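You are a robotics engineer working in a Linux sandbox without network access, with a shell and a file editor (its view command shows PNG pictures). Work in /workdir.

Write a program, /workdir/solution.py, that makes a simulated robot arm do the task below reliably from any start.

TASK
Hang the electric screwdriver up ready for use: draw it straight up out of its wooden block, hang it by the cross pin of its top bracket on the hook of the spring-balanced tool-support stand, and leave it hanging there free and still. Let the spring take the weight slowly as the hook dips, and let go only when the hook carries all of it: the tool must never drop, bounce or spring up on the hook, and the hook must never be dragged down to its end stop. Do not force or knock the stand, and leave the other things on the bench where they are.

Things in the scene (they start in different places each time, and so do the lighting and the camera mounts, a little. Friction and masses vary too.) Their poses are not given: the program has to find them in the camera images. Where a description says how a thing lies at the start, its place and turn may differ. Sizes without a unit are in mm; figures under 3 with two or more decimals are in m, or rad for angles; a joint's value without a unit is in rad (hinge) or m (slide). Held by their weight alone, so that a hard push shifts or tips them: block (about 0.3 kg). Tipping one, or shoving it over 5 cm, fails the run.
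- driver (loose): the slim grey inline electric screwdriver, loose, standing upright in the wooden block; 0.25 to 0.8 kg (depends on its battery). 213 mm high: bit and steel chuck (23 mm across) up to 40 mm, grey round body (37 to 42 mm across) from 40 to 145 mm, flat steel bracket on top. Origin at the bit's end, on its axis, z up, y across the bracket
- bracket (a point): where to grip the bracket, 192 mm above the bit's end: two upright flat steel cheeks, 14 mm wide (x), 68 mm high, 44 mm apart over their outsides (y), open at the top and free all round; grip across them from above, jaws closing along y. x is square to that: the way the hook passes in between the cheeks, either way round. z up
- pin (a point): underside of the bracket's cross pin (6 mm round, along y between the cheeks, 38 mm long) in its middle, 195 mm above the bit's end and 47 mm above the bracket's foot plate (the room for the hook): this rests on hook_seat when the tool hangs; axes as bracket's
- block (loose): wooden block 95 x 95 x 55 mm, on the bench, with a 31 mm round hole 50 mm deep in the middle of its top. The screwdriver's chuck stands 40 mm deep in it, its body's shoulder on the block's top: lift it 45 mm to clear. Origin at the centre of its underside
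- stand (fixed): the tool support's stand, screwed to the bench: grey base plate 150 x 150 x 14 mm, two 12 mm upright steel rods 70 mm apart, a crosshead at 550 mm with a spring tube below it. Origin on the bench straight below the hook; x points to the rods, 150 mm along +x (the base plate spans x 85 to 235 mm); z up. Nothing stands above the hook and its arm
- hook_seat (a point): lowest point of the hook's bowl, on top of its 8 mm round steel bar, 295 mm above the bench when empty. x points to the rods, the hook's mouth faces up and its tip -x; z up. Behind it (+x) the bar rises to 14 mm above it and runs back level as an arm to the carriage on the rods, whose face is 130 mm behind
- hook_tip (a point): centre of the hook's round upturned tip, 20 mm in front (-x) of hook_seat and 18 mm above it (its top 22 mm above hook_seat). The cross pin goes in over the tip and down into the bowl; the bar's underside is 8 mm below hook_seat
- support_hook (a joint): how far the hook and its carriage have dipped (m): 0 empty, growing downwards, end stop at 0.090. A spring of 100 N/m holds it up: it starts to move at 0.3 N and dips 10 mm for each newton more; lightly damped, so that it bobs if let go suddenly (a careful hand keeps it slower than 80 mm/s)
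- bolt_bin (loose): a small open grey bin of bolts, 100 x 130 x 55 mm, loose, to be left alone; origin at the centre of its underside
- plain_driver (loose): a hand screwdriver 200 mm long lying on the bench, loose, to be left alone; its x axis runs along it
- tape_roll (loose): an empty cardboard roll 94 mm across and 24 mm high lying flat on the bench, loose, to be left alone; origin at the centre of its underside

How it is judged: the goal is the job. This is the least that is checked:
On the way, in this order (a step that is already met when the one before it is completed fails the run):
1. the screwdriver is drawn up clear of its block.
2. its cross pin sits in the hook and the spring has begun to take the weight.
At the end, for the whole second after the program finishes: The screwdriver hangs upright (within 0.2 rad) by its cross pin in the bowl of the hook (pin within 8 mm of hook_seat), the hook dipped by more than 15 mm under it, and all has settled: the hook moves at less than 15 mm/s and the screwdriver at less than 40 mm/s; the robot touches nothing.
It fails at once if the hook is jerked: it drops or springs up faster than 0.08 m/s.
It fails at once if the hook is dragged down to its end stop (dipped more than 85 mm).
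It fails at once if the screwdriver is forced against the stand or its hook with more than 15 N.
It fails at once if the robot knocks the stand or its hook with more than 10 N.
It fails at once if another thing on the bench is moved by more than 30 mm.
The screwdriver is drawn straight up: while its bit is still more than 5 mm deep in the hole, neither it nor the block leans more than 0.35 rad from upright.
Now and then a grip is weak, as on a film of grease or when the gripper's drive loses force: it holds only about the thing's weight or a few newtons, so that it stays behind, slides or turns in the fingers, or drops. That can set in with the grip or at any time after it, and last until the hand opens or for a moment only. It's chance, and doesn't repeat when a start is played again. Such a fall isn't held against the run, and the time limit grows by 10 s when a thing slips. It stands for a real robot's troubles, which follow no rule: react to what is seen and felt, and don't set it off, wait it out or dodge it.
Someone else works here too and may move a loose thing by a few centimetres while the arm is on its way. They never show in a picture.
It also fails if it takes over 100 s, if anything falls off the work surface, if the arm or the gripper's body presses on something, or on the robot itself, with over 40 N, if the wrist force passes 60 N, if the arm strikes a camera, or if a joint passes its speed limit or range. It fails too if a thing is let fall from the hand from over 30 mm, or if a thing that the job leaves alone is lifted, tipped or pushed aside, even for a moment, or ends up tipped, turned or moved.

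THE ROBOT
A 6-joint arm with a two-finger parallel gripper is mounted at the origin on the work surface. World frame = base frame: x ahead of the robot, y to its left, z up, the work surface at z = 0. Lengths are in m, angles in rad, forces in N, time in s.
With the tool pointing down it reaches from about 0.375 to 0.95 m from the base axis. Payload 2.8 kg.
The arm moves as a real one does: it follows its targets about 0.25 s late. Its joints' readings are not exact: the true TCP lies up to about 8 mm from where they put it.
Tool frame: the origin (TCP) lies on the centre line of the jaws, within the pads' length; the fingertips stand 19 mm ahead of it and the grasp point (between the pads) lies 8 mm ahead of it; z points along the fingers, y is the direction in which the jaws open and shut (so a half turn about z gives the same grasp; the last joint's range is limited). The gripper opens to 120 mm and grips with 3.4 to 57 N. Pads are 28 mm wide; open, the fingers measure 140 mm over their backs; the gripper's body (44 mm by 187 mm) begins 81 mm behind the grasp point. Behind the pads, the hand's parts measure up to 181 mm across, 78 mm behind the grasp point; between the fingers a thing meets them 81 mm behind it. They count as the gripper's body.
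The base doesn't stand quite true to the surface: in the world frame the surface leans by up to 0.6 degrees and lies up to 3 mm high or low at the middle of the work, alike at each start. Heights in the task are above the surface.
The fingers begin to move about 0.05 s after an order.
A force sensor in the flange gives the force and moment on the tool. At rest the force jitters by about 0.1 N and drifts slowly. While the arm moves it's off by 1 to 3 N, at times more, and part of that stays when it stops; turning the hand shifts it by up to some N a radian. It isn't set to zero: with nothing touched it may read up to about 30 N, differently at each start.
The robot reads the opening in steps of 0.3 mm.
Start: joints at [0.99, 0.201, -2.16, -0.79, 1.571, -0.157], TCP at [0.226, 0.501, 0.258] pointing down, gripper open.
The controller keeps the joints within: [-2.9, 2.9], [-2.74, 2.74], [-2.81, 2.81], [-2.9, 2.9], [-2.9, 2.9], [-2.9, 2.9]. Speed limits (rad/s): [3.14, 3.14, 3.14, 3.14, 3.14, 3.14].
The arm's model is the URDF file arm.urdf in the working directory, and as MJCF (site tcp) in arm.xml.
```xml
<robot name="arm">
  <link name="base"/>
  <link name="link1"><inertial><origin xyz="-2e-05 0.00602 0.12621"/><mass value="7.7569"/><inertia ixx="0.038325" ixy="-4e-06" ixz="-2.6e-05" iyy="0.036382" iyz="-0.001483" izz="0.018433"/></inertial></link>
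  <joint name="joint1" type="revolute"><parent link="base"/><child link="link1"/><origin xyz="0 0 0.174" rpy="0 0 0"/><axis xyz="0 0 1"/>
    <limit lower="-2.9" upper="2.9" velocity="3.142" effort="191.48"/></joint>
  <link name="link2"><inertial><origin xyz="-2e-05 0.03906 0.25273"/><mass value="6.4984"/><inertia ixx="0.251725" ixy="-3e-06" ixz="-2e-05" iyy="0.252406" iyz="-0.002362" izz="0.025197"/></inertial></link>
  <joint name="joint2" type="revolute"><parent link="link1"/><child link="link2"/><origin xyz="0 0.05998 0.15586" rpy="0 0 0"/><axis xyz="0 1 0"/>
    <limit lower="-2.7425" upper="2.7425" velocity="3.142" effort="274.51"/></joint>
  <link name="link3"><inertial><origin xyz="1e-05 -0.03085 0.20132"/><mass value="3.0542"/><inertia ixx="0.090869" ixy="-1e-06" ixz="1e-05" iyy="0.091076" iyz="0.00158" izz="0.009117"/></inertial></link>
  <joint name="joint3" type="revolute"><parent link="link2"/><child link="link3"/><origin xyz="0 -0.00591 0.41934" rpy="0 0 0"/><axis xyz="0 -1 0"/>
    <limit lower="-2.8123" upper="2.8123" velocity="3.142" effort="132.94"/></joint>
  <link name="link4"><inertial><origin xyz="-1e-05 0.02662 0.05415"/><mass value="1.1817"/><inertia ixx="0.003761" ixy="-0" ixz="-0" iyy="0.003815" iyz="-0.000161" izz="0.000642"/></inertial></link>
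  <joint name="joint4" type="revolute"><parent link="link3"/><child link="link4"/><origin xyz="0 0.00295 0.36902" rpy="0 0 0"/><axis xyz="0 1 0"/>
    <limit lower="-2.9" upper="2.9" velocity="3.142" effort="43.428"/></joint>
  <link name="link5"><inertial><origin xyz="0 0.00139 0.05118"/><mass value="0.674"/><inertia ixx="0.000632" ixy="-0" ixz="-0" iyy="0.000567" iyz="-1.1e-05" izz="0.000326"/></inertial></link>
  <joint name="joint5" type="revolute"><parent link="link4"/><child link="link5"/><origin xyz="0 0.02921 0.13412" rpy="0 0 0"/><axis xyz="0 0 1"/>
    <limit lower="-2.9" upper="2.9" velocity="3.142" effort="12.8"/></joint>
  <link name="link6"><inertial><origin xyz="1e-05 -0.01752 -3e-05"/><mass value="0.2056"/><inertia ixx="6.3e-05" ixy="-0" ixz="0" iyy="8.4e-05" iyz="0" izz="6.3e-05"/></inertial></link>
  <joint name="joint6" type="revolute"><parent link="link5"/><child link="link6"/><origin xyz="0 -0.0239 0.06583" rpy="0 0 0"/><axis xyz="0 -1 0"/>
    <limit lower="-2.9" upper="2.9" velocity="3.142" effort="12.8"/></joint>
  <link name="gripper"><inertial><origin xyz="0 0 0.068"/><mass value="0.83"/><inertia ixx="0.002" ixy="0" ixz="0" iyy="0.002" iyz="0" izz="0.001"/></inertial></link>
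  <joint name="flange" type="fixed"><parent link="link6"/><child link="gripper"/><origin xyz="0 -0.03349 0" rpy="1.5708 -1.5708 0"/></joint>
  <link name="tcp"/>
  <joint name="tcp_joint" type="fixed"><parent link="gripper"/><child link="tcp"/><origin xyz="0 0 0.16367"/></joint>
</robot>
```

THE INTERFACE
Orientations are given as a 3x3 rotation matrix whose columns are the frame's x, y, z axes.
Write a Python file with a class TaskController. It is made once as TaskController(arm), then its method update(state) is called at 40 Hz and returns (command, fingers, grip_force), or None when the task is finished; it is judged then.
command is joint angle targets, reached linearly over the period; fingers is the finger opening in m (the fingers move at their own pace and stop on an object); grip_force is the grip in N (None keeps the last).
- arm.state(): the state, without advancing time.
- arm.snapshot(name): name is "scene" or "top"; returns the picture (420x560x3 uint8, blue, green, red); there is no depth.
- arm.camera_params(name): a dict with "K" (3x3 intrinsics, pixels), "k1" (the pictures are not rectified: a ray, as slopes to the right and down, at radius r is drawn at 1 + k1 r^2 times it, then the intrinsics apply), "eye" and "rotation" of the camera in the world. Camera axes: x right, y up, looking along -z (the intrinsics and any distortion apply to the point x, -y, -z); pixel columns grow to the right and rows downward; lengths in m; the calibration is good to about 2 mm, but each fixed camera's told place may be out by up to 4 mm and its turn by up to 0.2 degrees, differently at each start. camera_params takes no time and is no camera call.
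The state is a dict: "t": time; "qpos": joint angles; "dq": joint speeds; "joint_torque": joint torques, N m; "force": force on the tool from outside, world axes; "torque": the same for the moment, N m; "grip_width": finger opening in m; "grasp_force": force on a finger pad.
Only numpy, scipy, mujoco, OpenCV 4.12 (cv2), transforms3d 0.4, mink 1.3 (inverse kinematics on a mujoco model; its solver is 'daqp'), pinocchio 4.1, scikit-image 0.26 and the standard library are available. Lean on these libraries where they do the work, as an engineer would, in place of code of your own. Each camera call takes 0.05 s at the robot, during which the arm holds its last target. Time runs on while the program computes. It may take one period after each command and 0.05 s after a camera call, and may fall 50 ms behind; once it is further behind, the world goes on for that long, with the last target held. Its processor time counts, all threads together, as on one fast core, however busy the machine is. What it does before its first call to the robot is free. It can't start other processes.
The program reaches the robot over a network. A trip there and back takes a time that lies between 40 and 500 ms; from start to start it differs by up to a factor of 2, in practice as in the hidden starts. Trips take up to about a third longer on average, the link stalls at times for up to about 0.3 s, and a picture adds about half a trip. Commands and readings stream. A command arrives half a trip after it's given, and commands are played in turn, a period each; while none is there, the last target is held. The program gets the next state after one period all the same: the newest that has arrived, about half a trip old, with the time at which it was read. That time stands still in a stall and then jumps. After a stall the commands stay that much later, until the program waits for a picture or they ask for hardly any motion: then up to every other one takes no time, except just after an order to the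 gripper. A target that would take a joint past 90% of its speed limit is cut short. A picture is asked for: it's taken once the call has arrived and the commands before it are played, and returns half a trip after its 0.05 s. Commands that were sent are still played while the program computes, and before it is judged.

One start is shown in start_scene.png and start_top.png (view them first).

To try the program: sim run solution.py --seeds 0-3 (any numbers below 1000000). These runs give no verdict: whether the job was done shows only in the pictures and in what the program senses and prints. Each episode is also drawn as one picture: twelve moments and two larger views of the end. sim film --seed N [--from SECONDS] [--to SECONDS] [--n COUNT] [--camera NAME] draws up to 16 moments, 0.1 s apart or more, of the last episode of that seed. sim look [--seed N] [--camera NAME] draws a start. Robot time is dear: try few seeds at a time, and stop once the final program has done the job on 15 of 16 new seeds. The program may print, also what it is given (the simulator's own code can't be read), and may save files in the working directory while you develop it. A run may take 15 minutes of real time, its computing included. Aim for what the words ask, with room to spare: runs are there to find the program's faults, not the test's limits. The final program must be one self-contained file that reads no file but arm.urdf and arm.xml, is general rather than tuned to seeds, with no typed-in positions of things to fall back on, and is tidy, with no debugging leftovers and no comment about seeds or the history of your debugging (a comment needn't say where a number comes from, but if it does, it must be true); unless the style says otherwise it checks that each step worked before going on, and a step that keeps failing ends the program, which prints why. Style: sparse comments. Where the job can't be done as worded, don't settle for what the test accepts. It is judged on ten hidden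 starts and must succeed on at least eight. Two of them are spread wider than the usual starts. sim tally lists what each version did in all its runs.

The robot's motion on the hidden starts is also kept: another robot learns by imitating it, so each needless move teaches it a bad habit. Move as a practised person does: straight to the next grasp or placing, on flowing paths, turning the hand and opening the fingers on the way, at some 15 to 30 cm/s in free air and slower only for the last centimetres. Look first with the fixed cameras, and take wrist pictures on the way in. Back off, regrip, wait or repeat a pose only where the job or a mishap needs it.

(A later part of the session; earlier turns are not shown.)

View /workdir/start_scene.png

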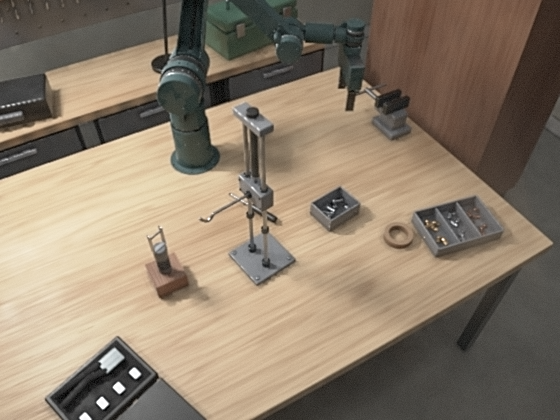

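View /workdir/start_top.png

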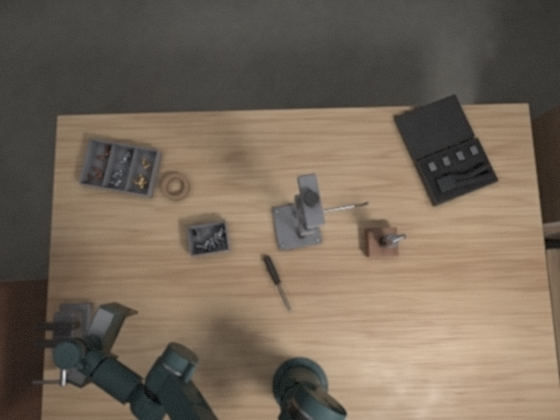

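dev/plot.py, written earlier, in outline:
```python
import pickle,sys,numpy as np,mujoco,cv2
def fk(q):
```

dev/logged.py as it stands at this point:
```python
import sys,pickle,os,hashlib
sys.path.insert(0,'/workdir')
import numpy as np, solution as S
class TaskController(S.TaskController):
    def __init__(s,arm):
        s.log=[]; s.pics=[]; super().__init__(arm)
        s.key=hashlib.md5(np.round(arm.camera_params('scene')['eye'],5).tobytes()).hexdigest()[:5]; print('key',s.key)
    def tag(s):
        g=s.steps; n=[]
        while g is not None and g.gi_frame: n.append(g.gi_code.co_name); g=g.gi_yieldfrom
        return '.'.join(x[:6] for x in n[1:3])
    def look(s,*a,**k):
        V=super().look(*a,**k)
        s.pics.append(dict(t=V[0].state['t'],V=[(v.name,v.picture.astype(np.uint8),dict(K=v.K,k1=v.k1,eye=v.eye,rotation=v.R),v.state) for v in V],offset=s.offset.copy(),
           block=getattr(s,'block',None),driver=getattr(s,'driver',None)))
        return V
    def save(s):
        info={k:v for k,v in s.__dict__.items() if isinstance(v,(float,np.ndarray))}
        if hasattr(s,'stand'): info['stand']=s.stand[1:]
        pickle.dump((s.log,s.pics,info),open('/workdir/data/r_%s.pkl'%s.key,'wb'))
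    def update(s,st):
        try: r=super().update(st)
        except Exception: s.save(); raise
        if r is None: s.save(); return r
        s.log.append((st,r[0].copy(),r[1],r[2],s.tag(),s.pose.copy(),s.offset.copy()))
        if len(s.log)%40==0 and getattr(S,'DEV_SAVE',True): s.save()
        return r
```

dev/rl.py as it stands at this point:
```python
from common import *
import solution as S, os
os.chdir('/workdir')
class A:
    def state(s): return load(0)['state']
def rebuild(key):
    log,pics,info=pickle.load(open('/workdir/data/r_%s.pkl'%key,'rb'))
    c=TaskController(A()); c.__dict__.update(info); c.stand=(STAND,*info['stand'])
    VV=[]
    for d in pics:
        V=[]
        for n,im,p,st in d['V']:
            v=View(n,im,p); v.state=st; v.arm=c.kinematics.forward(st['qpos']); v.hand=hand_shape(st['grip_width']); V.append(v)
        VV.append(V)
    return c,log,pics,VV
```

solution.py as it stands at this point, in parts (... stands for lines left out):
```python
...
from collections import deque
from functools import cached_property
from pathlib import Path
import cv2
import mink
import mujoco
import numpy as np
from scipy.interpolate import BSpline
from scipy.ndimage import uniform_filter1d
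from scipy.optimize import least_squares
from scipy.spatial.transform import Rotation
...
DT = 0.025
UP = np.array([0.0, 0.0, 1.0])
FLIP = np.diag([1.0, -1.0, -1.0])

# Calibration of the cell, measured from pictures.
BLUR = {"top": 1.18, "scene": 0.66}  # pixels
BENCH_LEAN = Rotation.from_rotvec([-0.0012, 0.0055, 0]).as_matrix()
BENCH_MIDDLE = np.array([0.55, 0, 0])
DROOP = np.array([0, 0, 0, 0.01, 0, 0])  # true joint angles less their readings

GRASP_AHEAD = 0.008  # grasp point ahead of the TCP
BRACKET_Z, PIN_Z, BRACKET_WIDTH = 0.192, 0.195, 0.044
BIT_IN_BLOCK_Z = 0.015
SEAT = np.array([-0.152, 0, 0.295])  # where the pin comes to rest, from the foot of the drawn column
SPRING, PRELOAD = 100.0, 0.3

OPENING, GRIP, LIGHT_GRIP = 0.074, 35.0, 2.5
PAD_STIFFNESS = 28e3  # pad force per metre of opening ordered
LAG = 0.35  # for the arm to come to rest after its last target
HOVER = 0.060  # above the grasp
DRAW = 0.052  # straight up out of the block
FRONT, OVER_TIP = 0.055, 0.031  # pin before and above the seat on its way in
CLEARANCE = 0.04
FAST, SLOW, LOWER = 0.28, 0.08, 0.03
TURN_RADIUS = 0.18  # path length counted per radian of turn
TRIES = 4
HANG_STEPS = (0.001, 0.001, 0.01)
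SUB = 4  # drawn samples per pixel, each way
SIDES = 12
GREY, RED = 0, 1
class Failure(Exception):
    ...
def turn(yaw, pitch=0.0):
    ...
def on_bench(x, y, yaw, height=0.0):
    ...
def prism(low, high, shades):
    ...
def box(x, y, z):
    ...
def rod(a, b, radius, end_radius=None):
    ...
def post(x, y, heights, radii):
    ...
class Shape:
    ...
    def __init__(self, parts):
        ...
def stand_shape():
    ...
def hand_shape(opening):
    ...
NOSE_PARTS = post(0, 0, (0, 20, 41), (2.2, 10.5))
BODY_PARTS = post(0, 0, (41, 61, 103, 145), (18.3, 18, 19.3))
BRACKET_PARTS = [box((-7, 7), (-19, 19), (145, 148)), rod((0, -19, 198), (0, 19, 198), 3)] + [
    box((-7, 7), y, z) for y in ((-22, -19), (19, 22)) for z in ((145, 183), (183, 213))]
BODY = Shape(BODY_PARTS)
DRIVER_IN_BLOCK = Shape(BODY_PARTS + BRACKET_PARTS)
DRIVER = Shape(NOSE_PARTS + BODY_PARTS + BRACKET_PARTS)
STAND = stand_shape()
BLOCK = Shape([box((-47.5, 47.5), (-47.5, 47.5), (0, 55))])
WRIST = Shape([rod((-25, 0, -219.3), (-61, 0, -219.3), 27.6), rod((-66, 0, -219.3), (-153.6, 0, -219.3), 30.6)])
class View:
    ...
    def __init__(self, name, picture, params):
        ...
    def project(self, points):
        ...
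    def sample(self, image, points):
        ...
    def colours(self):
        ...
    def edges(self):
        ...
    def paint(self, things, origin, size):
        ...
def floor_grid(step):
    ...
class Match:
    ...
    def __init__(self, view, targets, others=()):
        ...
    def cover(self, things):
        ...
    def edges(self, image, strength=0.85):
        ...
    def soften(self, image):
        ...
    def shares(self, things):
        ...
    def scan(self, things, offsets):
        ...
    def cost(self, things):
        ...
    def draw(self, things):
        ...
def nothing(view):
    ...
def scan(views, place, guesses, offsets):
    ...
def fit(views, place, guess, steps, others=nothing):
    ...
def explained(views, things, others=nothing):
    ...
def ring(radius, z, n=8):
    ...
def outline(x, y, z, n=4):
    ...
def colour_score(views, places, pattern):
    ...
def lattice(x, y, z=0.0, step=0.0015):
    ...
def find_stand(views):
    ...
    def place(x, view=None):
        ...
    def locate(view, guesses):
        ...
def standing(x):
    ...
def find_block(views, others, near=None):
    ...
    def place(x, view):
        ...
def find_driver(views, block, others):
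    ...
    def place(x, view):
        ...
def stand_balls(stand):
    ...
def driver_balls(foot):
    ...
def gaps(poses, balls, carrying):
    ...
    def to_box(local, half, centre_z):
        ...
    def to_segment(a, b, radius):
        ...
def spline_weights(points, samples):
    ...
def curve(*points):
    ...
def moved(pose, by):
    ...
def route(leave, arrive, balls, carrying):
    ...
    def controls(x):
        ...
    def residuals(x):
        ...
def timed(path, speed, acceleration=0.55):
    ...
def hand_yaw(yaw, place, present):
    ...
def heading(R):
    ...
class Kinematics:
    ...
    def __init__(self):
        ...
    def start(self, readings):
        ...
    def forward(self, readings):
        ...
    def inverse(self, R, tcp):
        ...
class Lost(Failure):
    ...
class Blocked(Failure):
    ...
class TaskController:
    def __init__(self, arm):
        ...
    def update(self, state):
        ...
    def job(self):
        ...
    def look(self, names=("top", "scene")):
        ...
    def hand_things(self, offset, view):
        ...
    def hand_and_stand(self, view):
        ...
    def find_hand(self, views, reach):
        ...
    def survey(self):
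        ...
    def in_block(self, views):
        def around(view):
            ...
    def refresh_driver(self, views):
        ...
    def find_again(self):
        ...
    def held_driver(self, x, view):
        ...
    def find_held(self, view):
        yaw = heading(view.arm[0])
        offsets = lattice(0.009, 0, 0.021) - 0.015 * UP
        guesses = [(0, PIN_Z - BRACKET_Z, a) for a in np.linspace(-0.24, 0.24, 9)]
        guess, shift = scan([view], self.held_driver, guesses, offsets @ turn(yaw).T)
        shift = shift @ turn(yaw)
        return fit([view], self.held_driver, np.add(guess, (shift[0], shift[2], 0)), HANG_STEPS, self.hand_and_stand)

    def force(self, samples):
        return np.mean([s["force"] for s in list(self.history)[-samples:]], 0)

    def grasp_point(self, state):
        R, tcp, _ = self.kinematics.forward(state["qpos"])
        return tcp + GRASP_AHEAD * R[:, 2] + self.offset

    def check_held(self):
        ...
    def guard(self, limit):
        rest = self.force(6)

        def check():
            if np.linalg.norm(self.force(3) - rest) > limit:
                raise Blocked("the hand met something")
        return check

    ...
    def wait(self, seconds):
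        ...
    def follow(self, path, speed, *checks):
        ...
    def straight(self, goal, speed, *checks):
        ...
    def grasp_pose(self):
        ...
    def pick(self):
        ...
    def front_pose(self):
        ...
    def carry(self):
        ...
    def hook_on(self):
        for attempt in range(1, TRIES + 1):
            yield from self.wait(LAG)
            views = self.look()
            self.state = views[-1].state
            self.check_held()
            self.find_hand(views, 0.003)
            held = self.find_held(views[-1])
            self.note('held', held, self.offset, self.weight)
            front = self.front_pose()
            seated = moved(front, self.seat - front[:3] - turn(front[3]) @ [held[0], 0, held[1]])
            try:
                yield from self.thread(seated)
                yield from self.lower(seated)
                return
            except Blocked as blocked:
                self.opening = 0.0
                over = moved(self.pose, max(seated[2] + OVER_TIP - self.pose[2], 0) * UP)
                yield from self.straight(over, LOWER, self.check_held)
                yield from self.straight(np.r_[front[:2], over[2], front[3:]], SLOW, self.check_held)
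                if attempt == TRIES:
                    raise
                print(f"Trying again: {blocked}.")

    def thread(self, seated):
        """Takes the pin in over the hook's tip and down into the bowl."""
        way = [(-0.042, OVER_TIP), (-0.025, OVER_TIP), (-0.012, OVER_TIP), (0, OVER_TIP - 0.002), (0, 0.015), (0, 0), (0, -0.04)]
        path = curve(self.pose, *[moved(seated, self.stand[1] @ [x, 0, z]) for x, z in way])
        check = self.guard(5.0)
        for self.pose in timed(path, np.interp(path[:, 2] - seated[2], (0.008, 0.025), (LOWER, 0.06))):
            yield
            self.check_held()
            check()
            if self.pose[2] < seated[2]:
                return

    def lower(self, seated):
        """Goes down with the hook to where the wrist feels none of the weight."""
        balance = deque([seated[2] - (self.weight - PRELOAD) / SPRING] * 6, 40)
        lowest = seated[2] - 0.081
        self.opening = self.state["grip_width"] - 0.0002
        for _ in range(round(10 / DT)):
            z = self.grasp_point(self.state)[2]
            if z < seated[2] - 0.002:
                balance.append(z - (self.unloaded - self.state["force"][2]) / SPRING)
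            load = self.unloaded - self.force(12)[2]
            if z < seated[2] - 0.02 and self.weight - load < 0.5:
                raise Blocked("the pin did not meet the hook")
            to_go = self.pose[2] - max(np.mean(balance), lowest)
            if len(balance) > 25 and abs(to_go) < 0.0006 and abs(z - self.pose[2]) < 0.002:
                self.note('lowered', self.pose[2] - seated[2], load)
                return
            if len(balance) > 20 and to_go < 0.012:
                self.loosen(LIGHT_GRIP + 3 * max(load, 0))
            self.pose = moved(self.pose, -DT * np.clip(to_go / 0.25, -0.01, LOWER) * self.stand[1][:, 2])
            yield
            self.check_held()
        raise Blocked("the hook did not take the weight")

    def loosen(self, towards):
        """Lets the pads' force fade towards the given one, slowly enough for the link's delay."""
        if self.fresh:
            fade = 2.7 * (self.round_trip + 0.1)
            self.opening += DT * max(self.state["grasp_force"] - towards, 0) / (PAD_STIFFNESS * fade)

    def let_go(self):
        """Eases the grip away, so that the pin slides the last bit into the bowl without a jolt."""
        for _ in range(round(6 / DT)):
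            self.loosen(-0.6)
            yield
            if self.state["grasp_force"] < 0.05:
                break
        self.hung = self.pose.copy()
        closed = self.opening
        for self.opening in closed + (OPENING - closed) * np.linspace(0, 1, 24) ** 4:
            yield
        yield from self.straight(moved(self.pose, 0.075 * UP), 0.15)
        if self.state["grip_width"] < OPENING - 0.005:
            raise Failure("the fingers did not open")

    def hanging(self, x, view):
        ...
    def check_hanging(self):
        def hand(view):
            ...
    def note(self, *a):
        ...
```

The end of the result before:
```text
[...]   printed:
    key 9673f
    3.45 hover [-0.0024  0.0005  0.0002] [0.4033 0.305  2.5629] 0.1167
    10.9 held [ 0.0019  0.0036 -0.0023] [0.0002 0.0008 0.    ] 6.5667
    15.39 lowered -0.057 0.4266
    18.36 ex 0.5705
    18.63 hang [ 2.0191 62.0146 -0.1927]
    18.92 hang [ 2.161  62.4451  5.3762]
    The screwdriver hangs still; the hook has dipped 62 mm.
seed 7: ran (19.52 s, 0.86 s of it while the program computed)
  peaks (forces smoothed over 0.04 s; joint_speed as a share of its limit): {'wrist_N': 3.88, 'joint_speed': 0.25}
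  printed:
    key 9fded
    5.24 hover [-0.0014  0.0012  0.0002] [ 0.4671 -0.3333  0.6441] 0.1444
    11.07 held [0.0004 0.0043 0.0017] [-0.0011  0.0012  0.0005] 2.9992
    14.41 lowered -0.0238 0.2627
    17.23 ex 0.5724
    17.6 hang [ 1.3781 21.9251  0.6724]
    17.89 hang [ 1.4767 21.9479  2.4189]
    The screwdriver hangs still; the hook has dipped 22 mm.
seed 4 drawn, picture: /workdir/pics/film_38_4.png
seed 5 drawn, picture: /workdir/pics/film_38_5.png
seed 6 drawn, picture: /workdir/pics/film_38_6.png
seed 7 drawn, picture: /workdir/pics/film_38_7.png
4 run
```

```bash
cd /workdir; cat > dev/p2.py <<'E'
import sys; sys.path.insert(0,'/workdir/dev')
from plot import *
ims=[]
for key in sys.argv[1:]:
    log,pics,info=pickle.load(open('/workdir/data/r_%s.pkl'%key,'rb'))
    i0=[i for i,l in enumerate(log) if 'thread' in l[4]][0]; log=log[i0:]; R=info['stand'][0]
    t=np.array([l[0]['t'] for l in log]); g=lambda k:np.array([l[0][k] for l in log])
    P=np.array([fk(q)[0] for q in g('qpos')]);C=np.array([fk(l[1])[0] for l in log])
    M=(g('torque')-g('torque')[:8].mean(0))@R
    plot(t,[(key+' Fz',np.c_[g('force')[:,2]-info['unloaded'],np.clip(g('grasp_force'),0,30)/5,0*t]),('lat N',np.c_[-M[:,1]/.17,M[:,0]/.17]),('err',np.clip((P-C)@R*1000,-4,4))],[l[4] for l in log],'/tmp/p.png',W=900,H=220)
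    ims.append(cv2.imread('/tmp/p.png'))
if len(ims)%2: ims.append(ims[0]*0)
cv2.imwrite('/tmp/a.png',np.vstack([np.hstack(ims[i:i+2]) for i in range(0,len(ims),2)]))
E
python3 dev/p2.py 46207 64483 9673f 9fded
```

View /tmp/a.png

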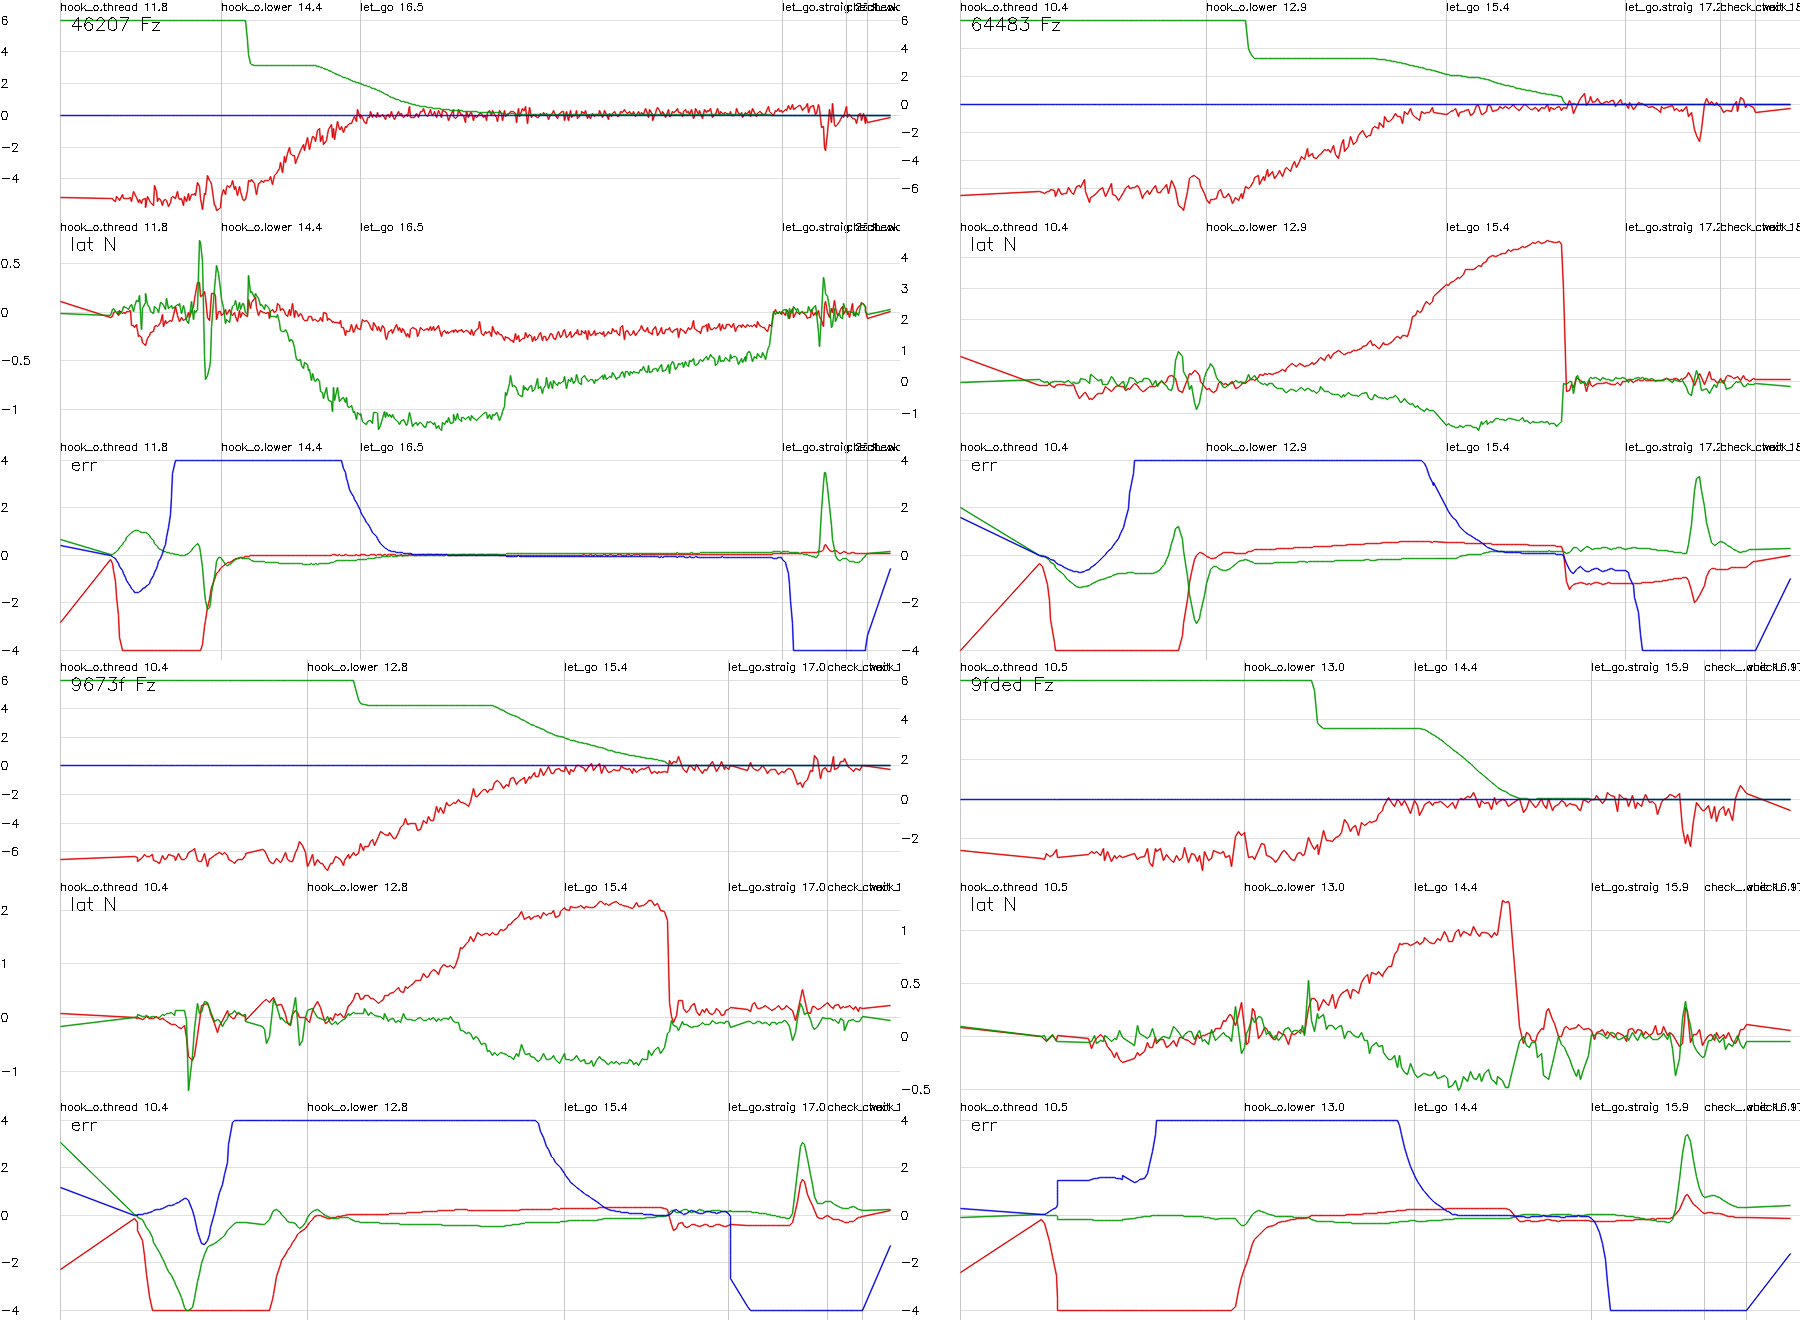

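```bash
cd /workdir; python3 - <<'E'
s=open('solution.py').read()
def rep(a,b):
    global s
    assert a in s,a
    s=s.replace(a,b)
rep("-0.152, 0, 0.295","-0.151, 0, 0.295")
rep("""        for _ in range(round(6 / DT)):
            self.loosen(-0.6)
            yield
            if self.state["grasp_force"] < 0.05:
                break
        self.hung = self.pose.copy()
        closed = self.opening
        for self.opening in closed + (OPENING - closed) * np.linspace(0, 1, 24) ** 4:
            yield
""","""        for _ in range(round(3.5 / DT)):
            self.loosen(-0.6)
            self.give_way()
            yield
            if self.state["grasp_force"] < 1.0:
                break
        self.hung = self.pose.copy()
        u = np.linspace(0, 1, 48)
        for self.opening in self.opening + 5e-5 * u + (OPENING - self.opening) * u**10:
            yield
""")
rep("""            self.pose = moved(self.pose, -DT * np.clip""","""            self.give_way()
            self.pose = moved(self.pose, -DT * np.clip""")
rep("""    def loosen(self""",'''    def give_way(self):
        """Yields along the hook to the push of the bowl's slope, which shows best in the wrist's moment."""
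        R = self.stand[1]
        lever = -WRIST_TO_GRASP * turn(*self.pose[3:])[:, 2] @ R
        moment = (self.sensed("torque", 4) - self.free_moment) @ R
        carried = self.sensed("force", 4)[2] - self.unloaded + self.weight
        push = (moment[1] + lever[0] * carried) / lever[2]
        if self.fresh:
            self.pose = moved(self.pose, DT * 0.0005 * np.clip(push, -3, 3) * R[:, 0])

    def loosen(self''')
rep('''    def force(self, samples):
        return np.mean([s["force"] for s''','''    def sensed(self, key, samples):
        return np.mean([s[key] for s''')
s=s.replace("self.force(",'self.sensed("force", ')
rep("GRASP_AHEAD = 0.008  # grasp point ahead of the TCP","GRASP_AHEAD, WRIST_TO_GRASP = 0.008, 0.172  # grasp point ahead of the TCP and of the force sensor")
rep("""            if self.pose[2] < seated[2]:
                return
""","""            if self.pose[2] < seated[2]:
                break
        self.free_moment = self.sensed("torque", 60)
        self.weight = self.unloaded - self.sensed("force", 80)[2]
""")
rep("""        self.weight = self.unloaded - self.sensed("force", 40)[2]
""","")
rep("held, self.offset, self.weight)","held, self.offset)")
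rep("self.pose[2] - seated[2], load)","(self.pose[:3] - seated[:3]) @ self.stand[1], load, self.weight)")
open('solution.py','w').write(s)
E
sim run dev/logged.py --seeds 28,36,25,14 | tee /tmp/o.txt;  python3 dev/p2.py $(grep ' key' /tmp/o.txt | awk '{print $2}')
```

View /tmp/a.png

```text
seed 28: ran (21.73 s, 1.13 s of it while the program computed)
  peaks (forces smoothed over 0.04 s; joint_speed as a share of its limit): {'wrist_N': 3.83, 'joint_speed': 0.41}
  printed:
    key 63687
    5.46 hover [ 0.0034  0.0049 -0.0003] [ 0.5478 -0.1921  0.1019] 0.1444
    11.85 held [ 0.0001  0.0069 -0.0079] [ 0.0005  0.0025 -0.0001]
    15.18 lowered [ 0.0002 -0.     -0.0235] 0.1693 3.1046
    18.36 ex 0.3614
    18.66 hang [ 1.498  25.2513  6.2706]
    18.95 hang [ 1.1894 28.9955  9.8548]
    19.23 hang [ 1.2693 27.1875  6.2905]
    19.52 hang [ 1.7392 28.2895  9.8264]
    19.79 hang [ 1.6    28.6062  9.3523]
    20.1 hang [ 1.4612 28.295   8.5277]
    The screwdriver hangs still; the hook has dipped 28 mm.
seed 36: ran (21.5 s, 1.02 s of it while the program computed)
  peaks (forces smoothed over 0.04 s; joint_speed as a share of its limit): {'wrist_N': 4.96, 'joint_speed': 0.42}
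  printed:
    key b01bd
    5.44 hover [0.0022 0.0017 0.0017] [ 0.5065 -0.2091  2.951 ] 0.1945
    11.93 held [0.0058 0.0058 0.0093] [0.0017 0.0012 0.0018]
    15.46 lowered [ 0.0006  0.     -0.0337] 0.5407 4.2698
    18.98 ex 0.3972
    19.39 hang [ 3.1838 34.2     3.1442]
    19.76 hang [ 3.1809 34.1455  3.3227]
    The screwdriver hangs still; the hook has dipped 34 mm.
seed 25: ran (21.38 s, 0.95 s of it while the program computed)
  peaks (forces smoothed over 0.04 s; joint_speed as a share of its limit): {'wrist_N': 6.14, 'joint_speed': 0.24}
  printed:
    key 42e2c
    5.52 hover [0.0024 0.0017 0.0023] [ 0.3226 -0.3987  0.2836] 0.1555
    11.48 held [0.0034 0.0058 0.0102] [0.0007 0.0012 0.0007]
    15.73 lowered [ 0.0009 -0.     -0.0437] 0.1897 5.1262
    19.07 ex 0.6073
    19.39 hang [ 3.1524 46.0443 22.0146]
    19.69 hang [ 3.1771 46.0212 21.5026]
    The screwdriver hangs still; the hook has dipped 46 mm.
seed 14: ran (22.29 s, 1.02 s of it while the program computed)
  peaks (forces smoothed over 0.04 s; joint_speed as a share of its limit): {'wrist_N': 6.89, 'joint_speed': 0.2}
  printed:
    key ec492
    3.71 hover [-0.0032  0.0044  0.0004] [ 0.3795  0.2063 -0.1047] 0.1778
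    10.91 held [0.0032 0.0058 0.0166] [-0.0009  0.0048 -0.0015]
    15.23 lowered [-0.0015 -0.     -0.0528] 0.1708 6.1729
    19.8 ex 0.4213
    20.23 hang [ -1.0201  59.9737 -30.3626]
    20.58 hang [ -0.7645  59.6731 -23.2692]
    The screwdriver hangs still; the hook has dipped 60 mm.
seed 14 drawn, picture: /workdir/pics/film_42_14.png
seed 25 drawn, picture: /workdir/pics/film_42_25.png
seed 28 drawn, picture: /workdir/pics/film_42_28.png
seed 36 drawn, picture: /workdir/pics/film_42_36.png
4 run
```

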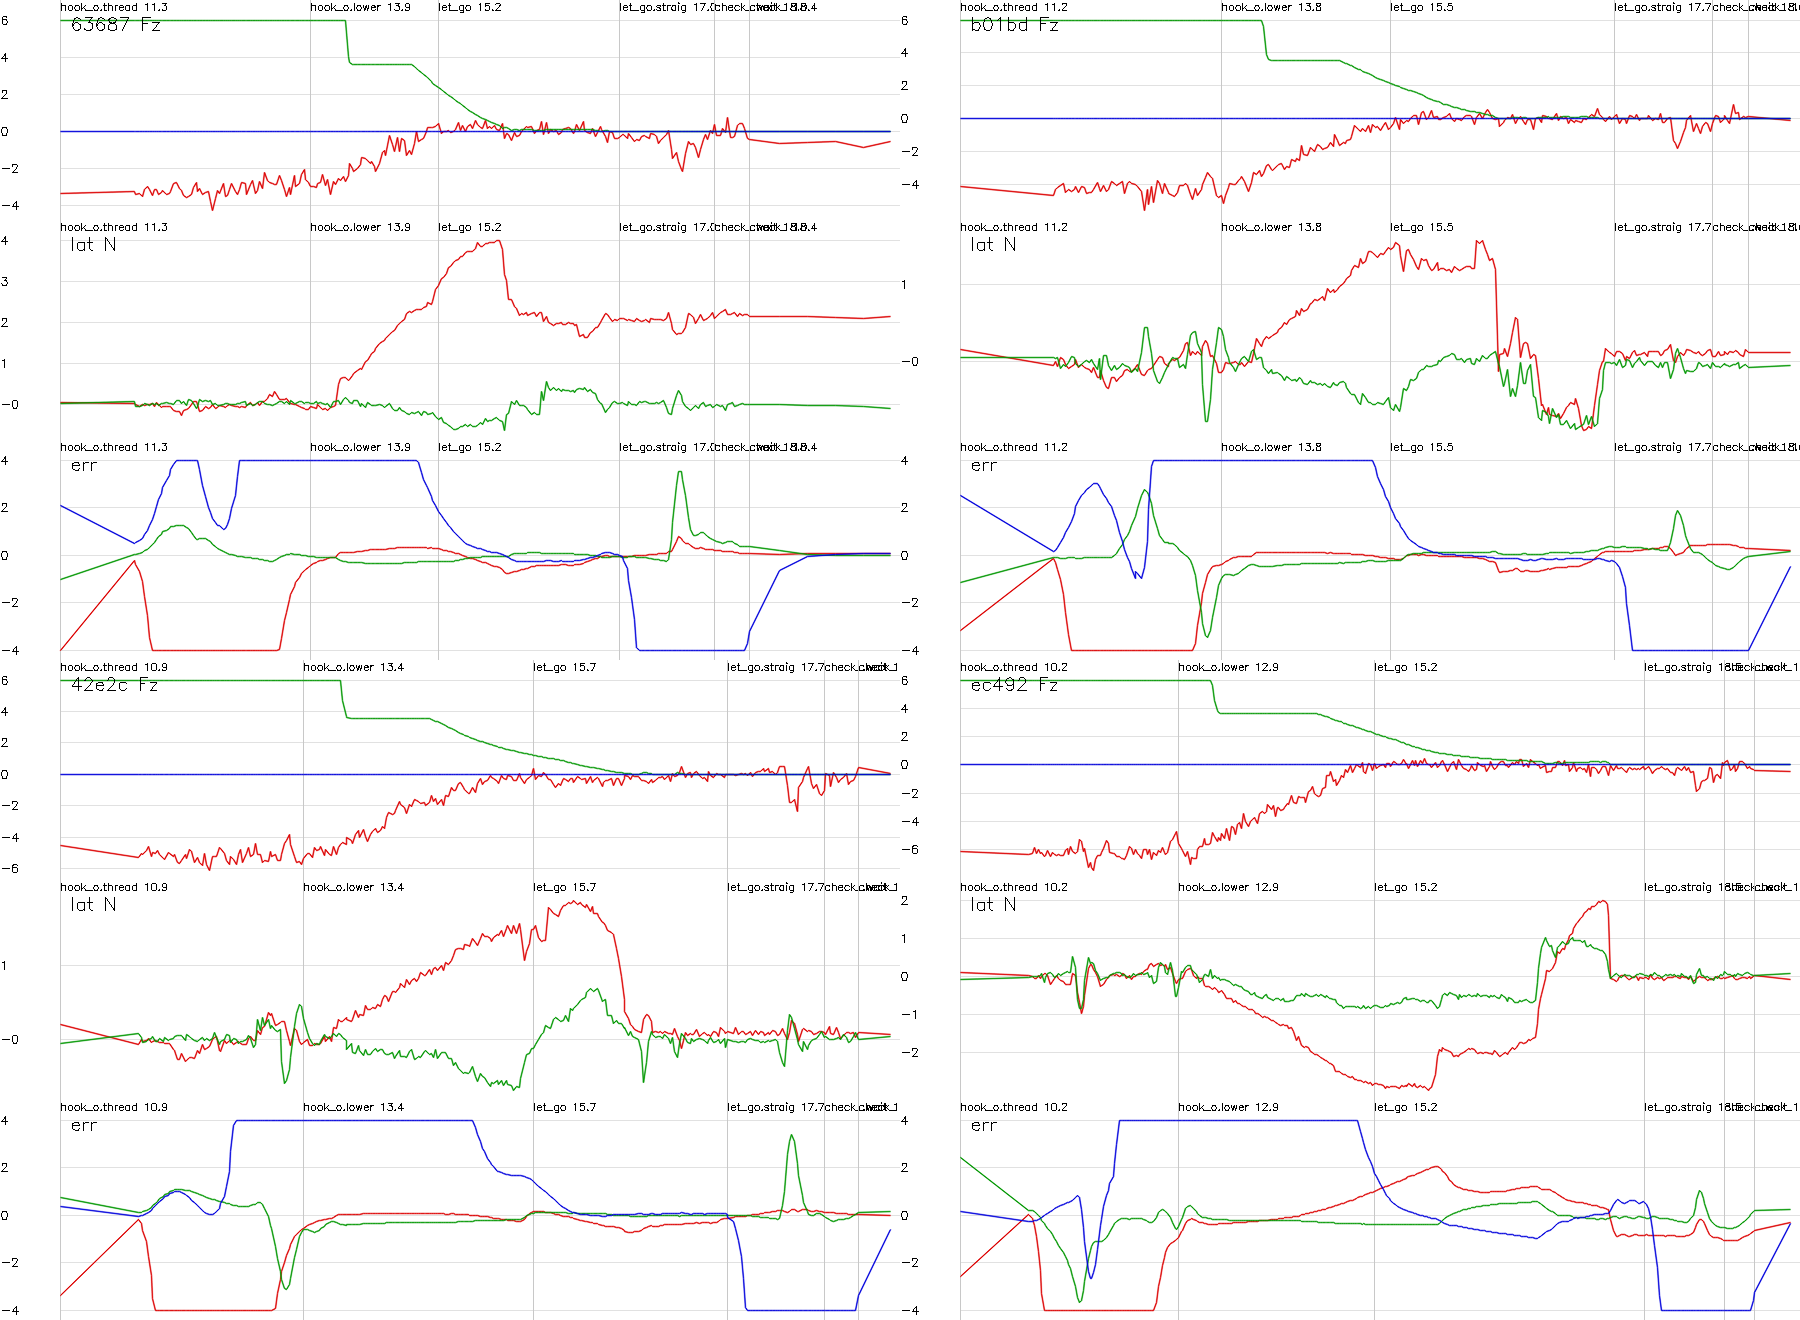

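```bash
cd /workdir/dev; cat > t9.py <<'E'
from rl import *
ims=[]
for key in sys.argv[1:]:
    c,log,pics,VV=rebuild(key); oth=lambda v:c.hand_things(c.offset,v)
    v=VV[2][-1]; h=c.find_held(v); ims.append(show(v,c.held_driver(h,v),c.hand_and_stand(v),5))
    for V in VV[3:6]:
        v=V[-1]; x=fit(V,c.hanging,(0,(c.weight-.3)/100,0),HANG_STEPS,oth); print(key,x*1000)
        ims.append(crop(v.picture,v.project(c.seat-[0,0,.08]),60,100,5))
sheet(ims,4)
E
python3 t9.py 63687 42e2c
```

View /tmp/a.png

View /workdir/pics/film_42_28.png

```text
63687 [ 0.95330204 28.96147785  7.08493363]
63687 [ 1.38749813 25.07807523  4.84577885]
63687 [ 0.44401354 28.60922418  2.64163899]
42e2c [ 3.07415839 45.71738185 22.83522169]
42e2c [ 2.81537992 46.0080267  17.22302105]
42e2c [ 2.99558534 45.91593491 19.07990266]
```

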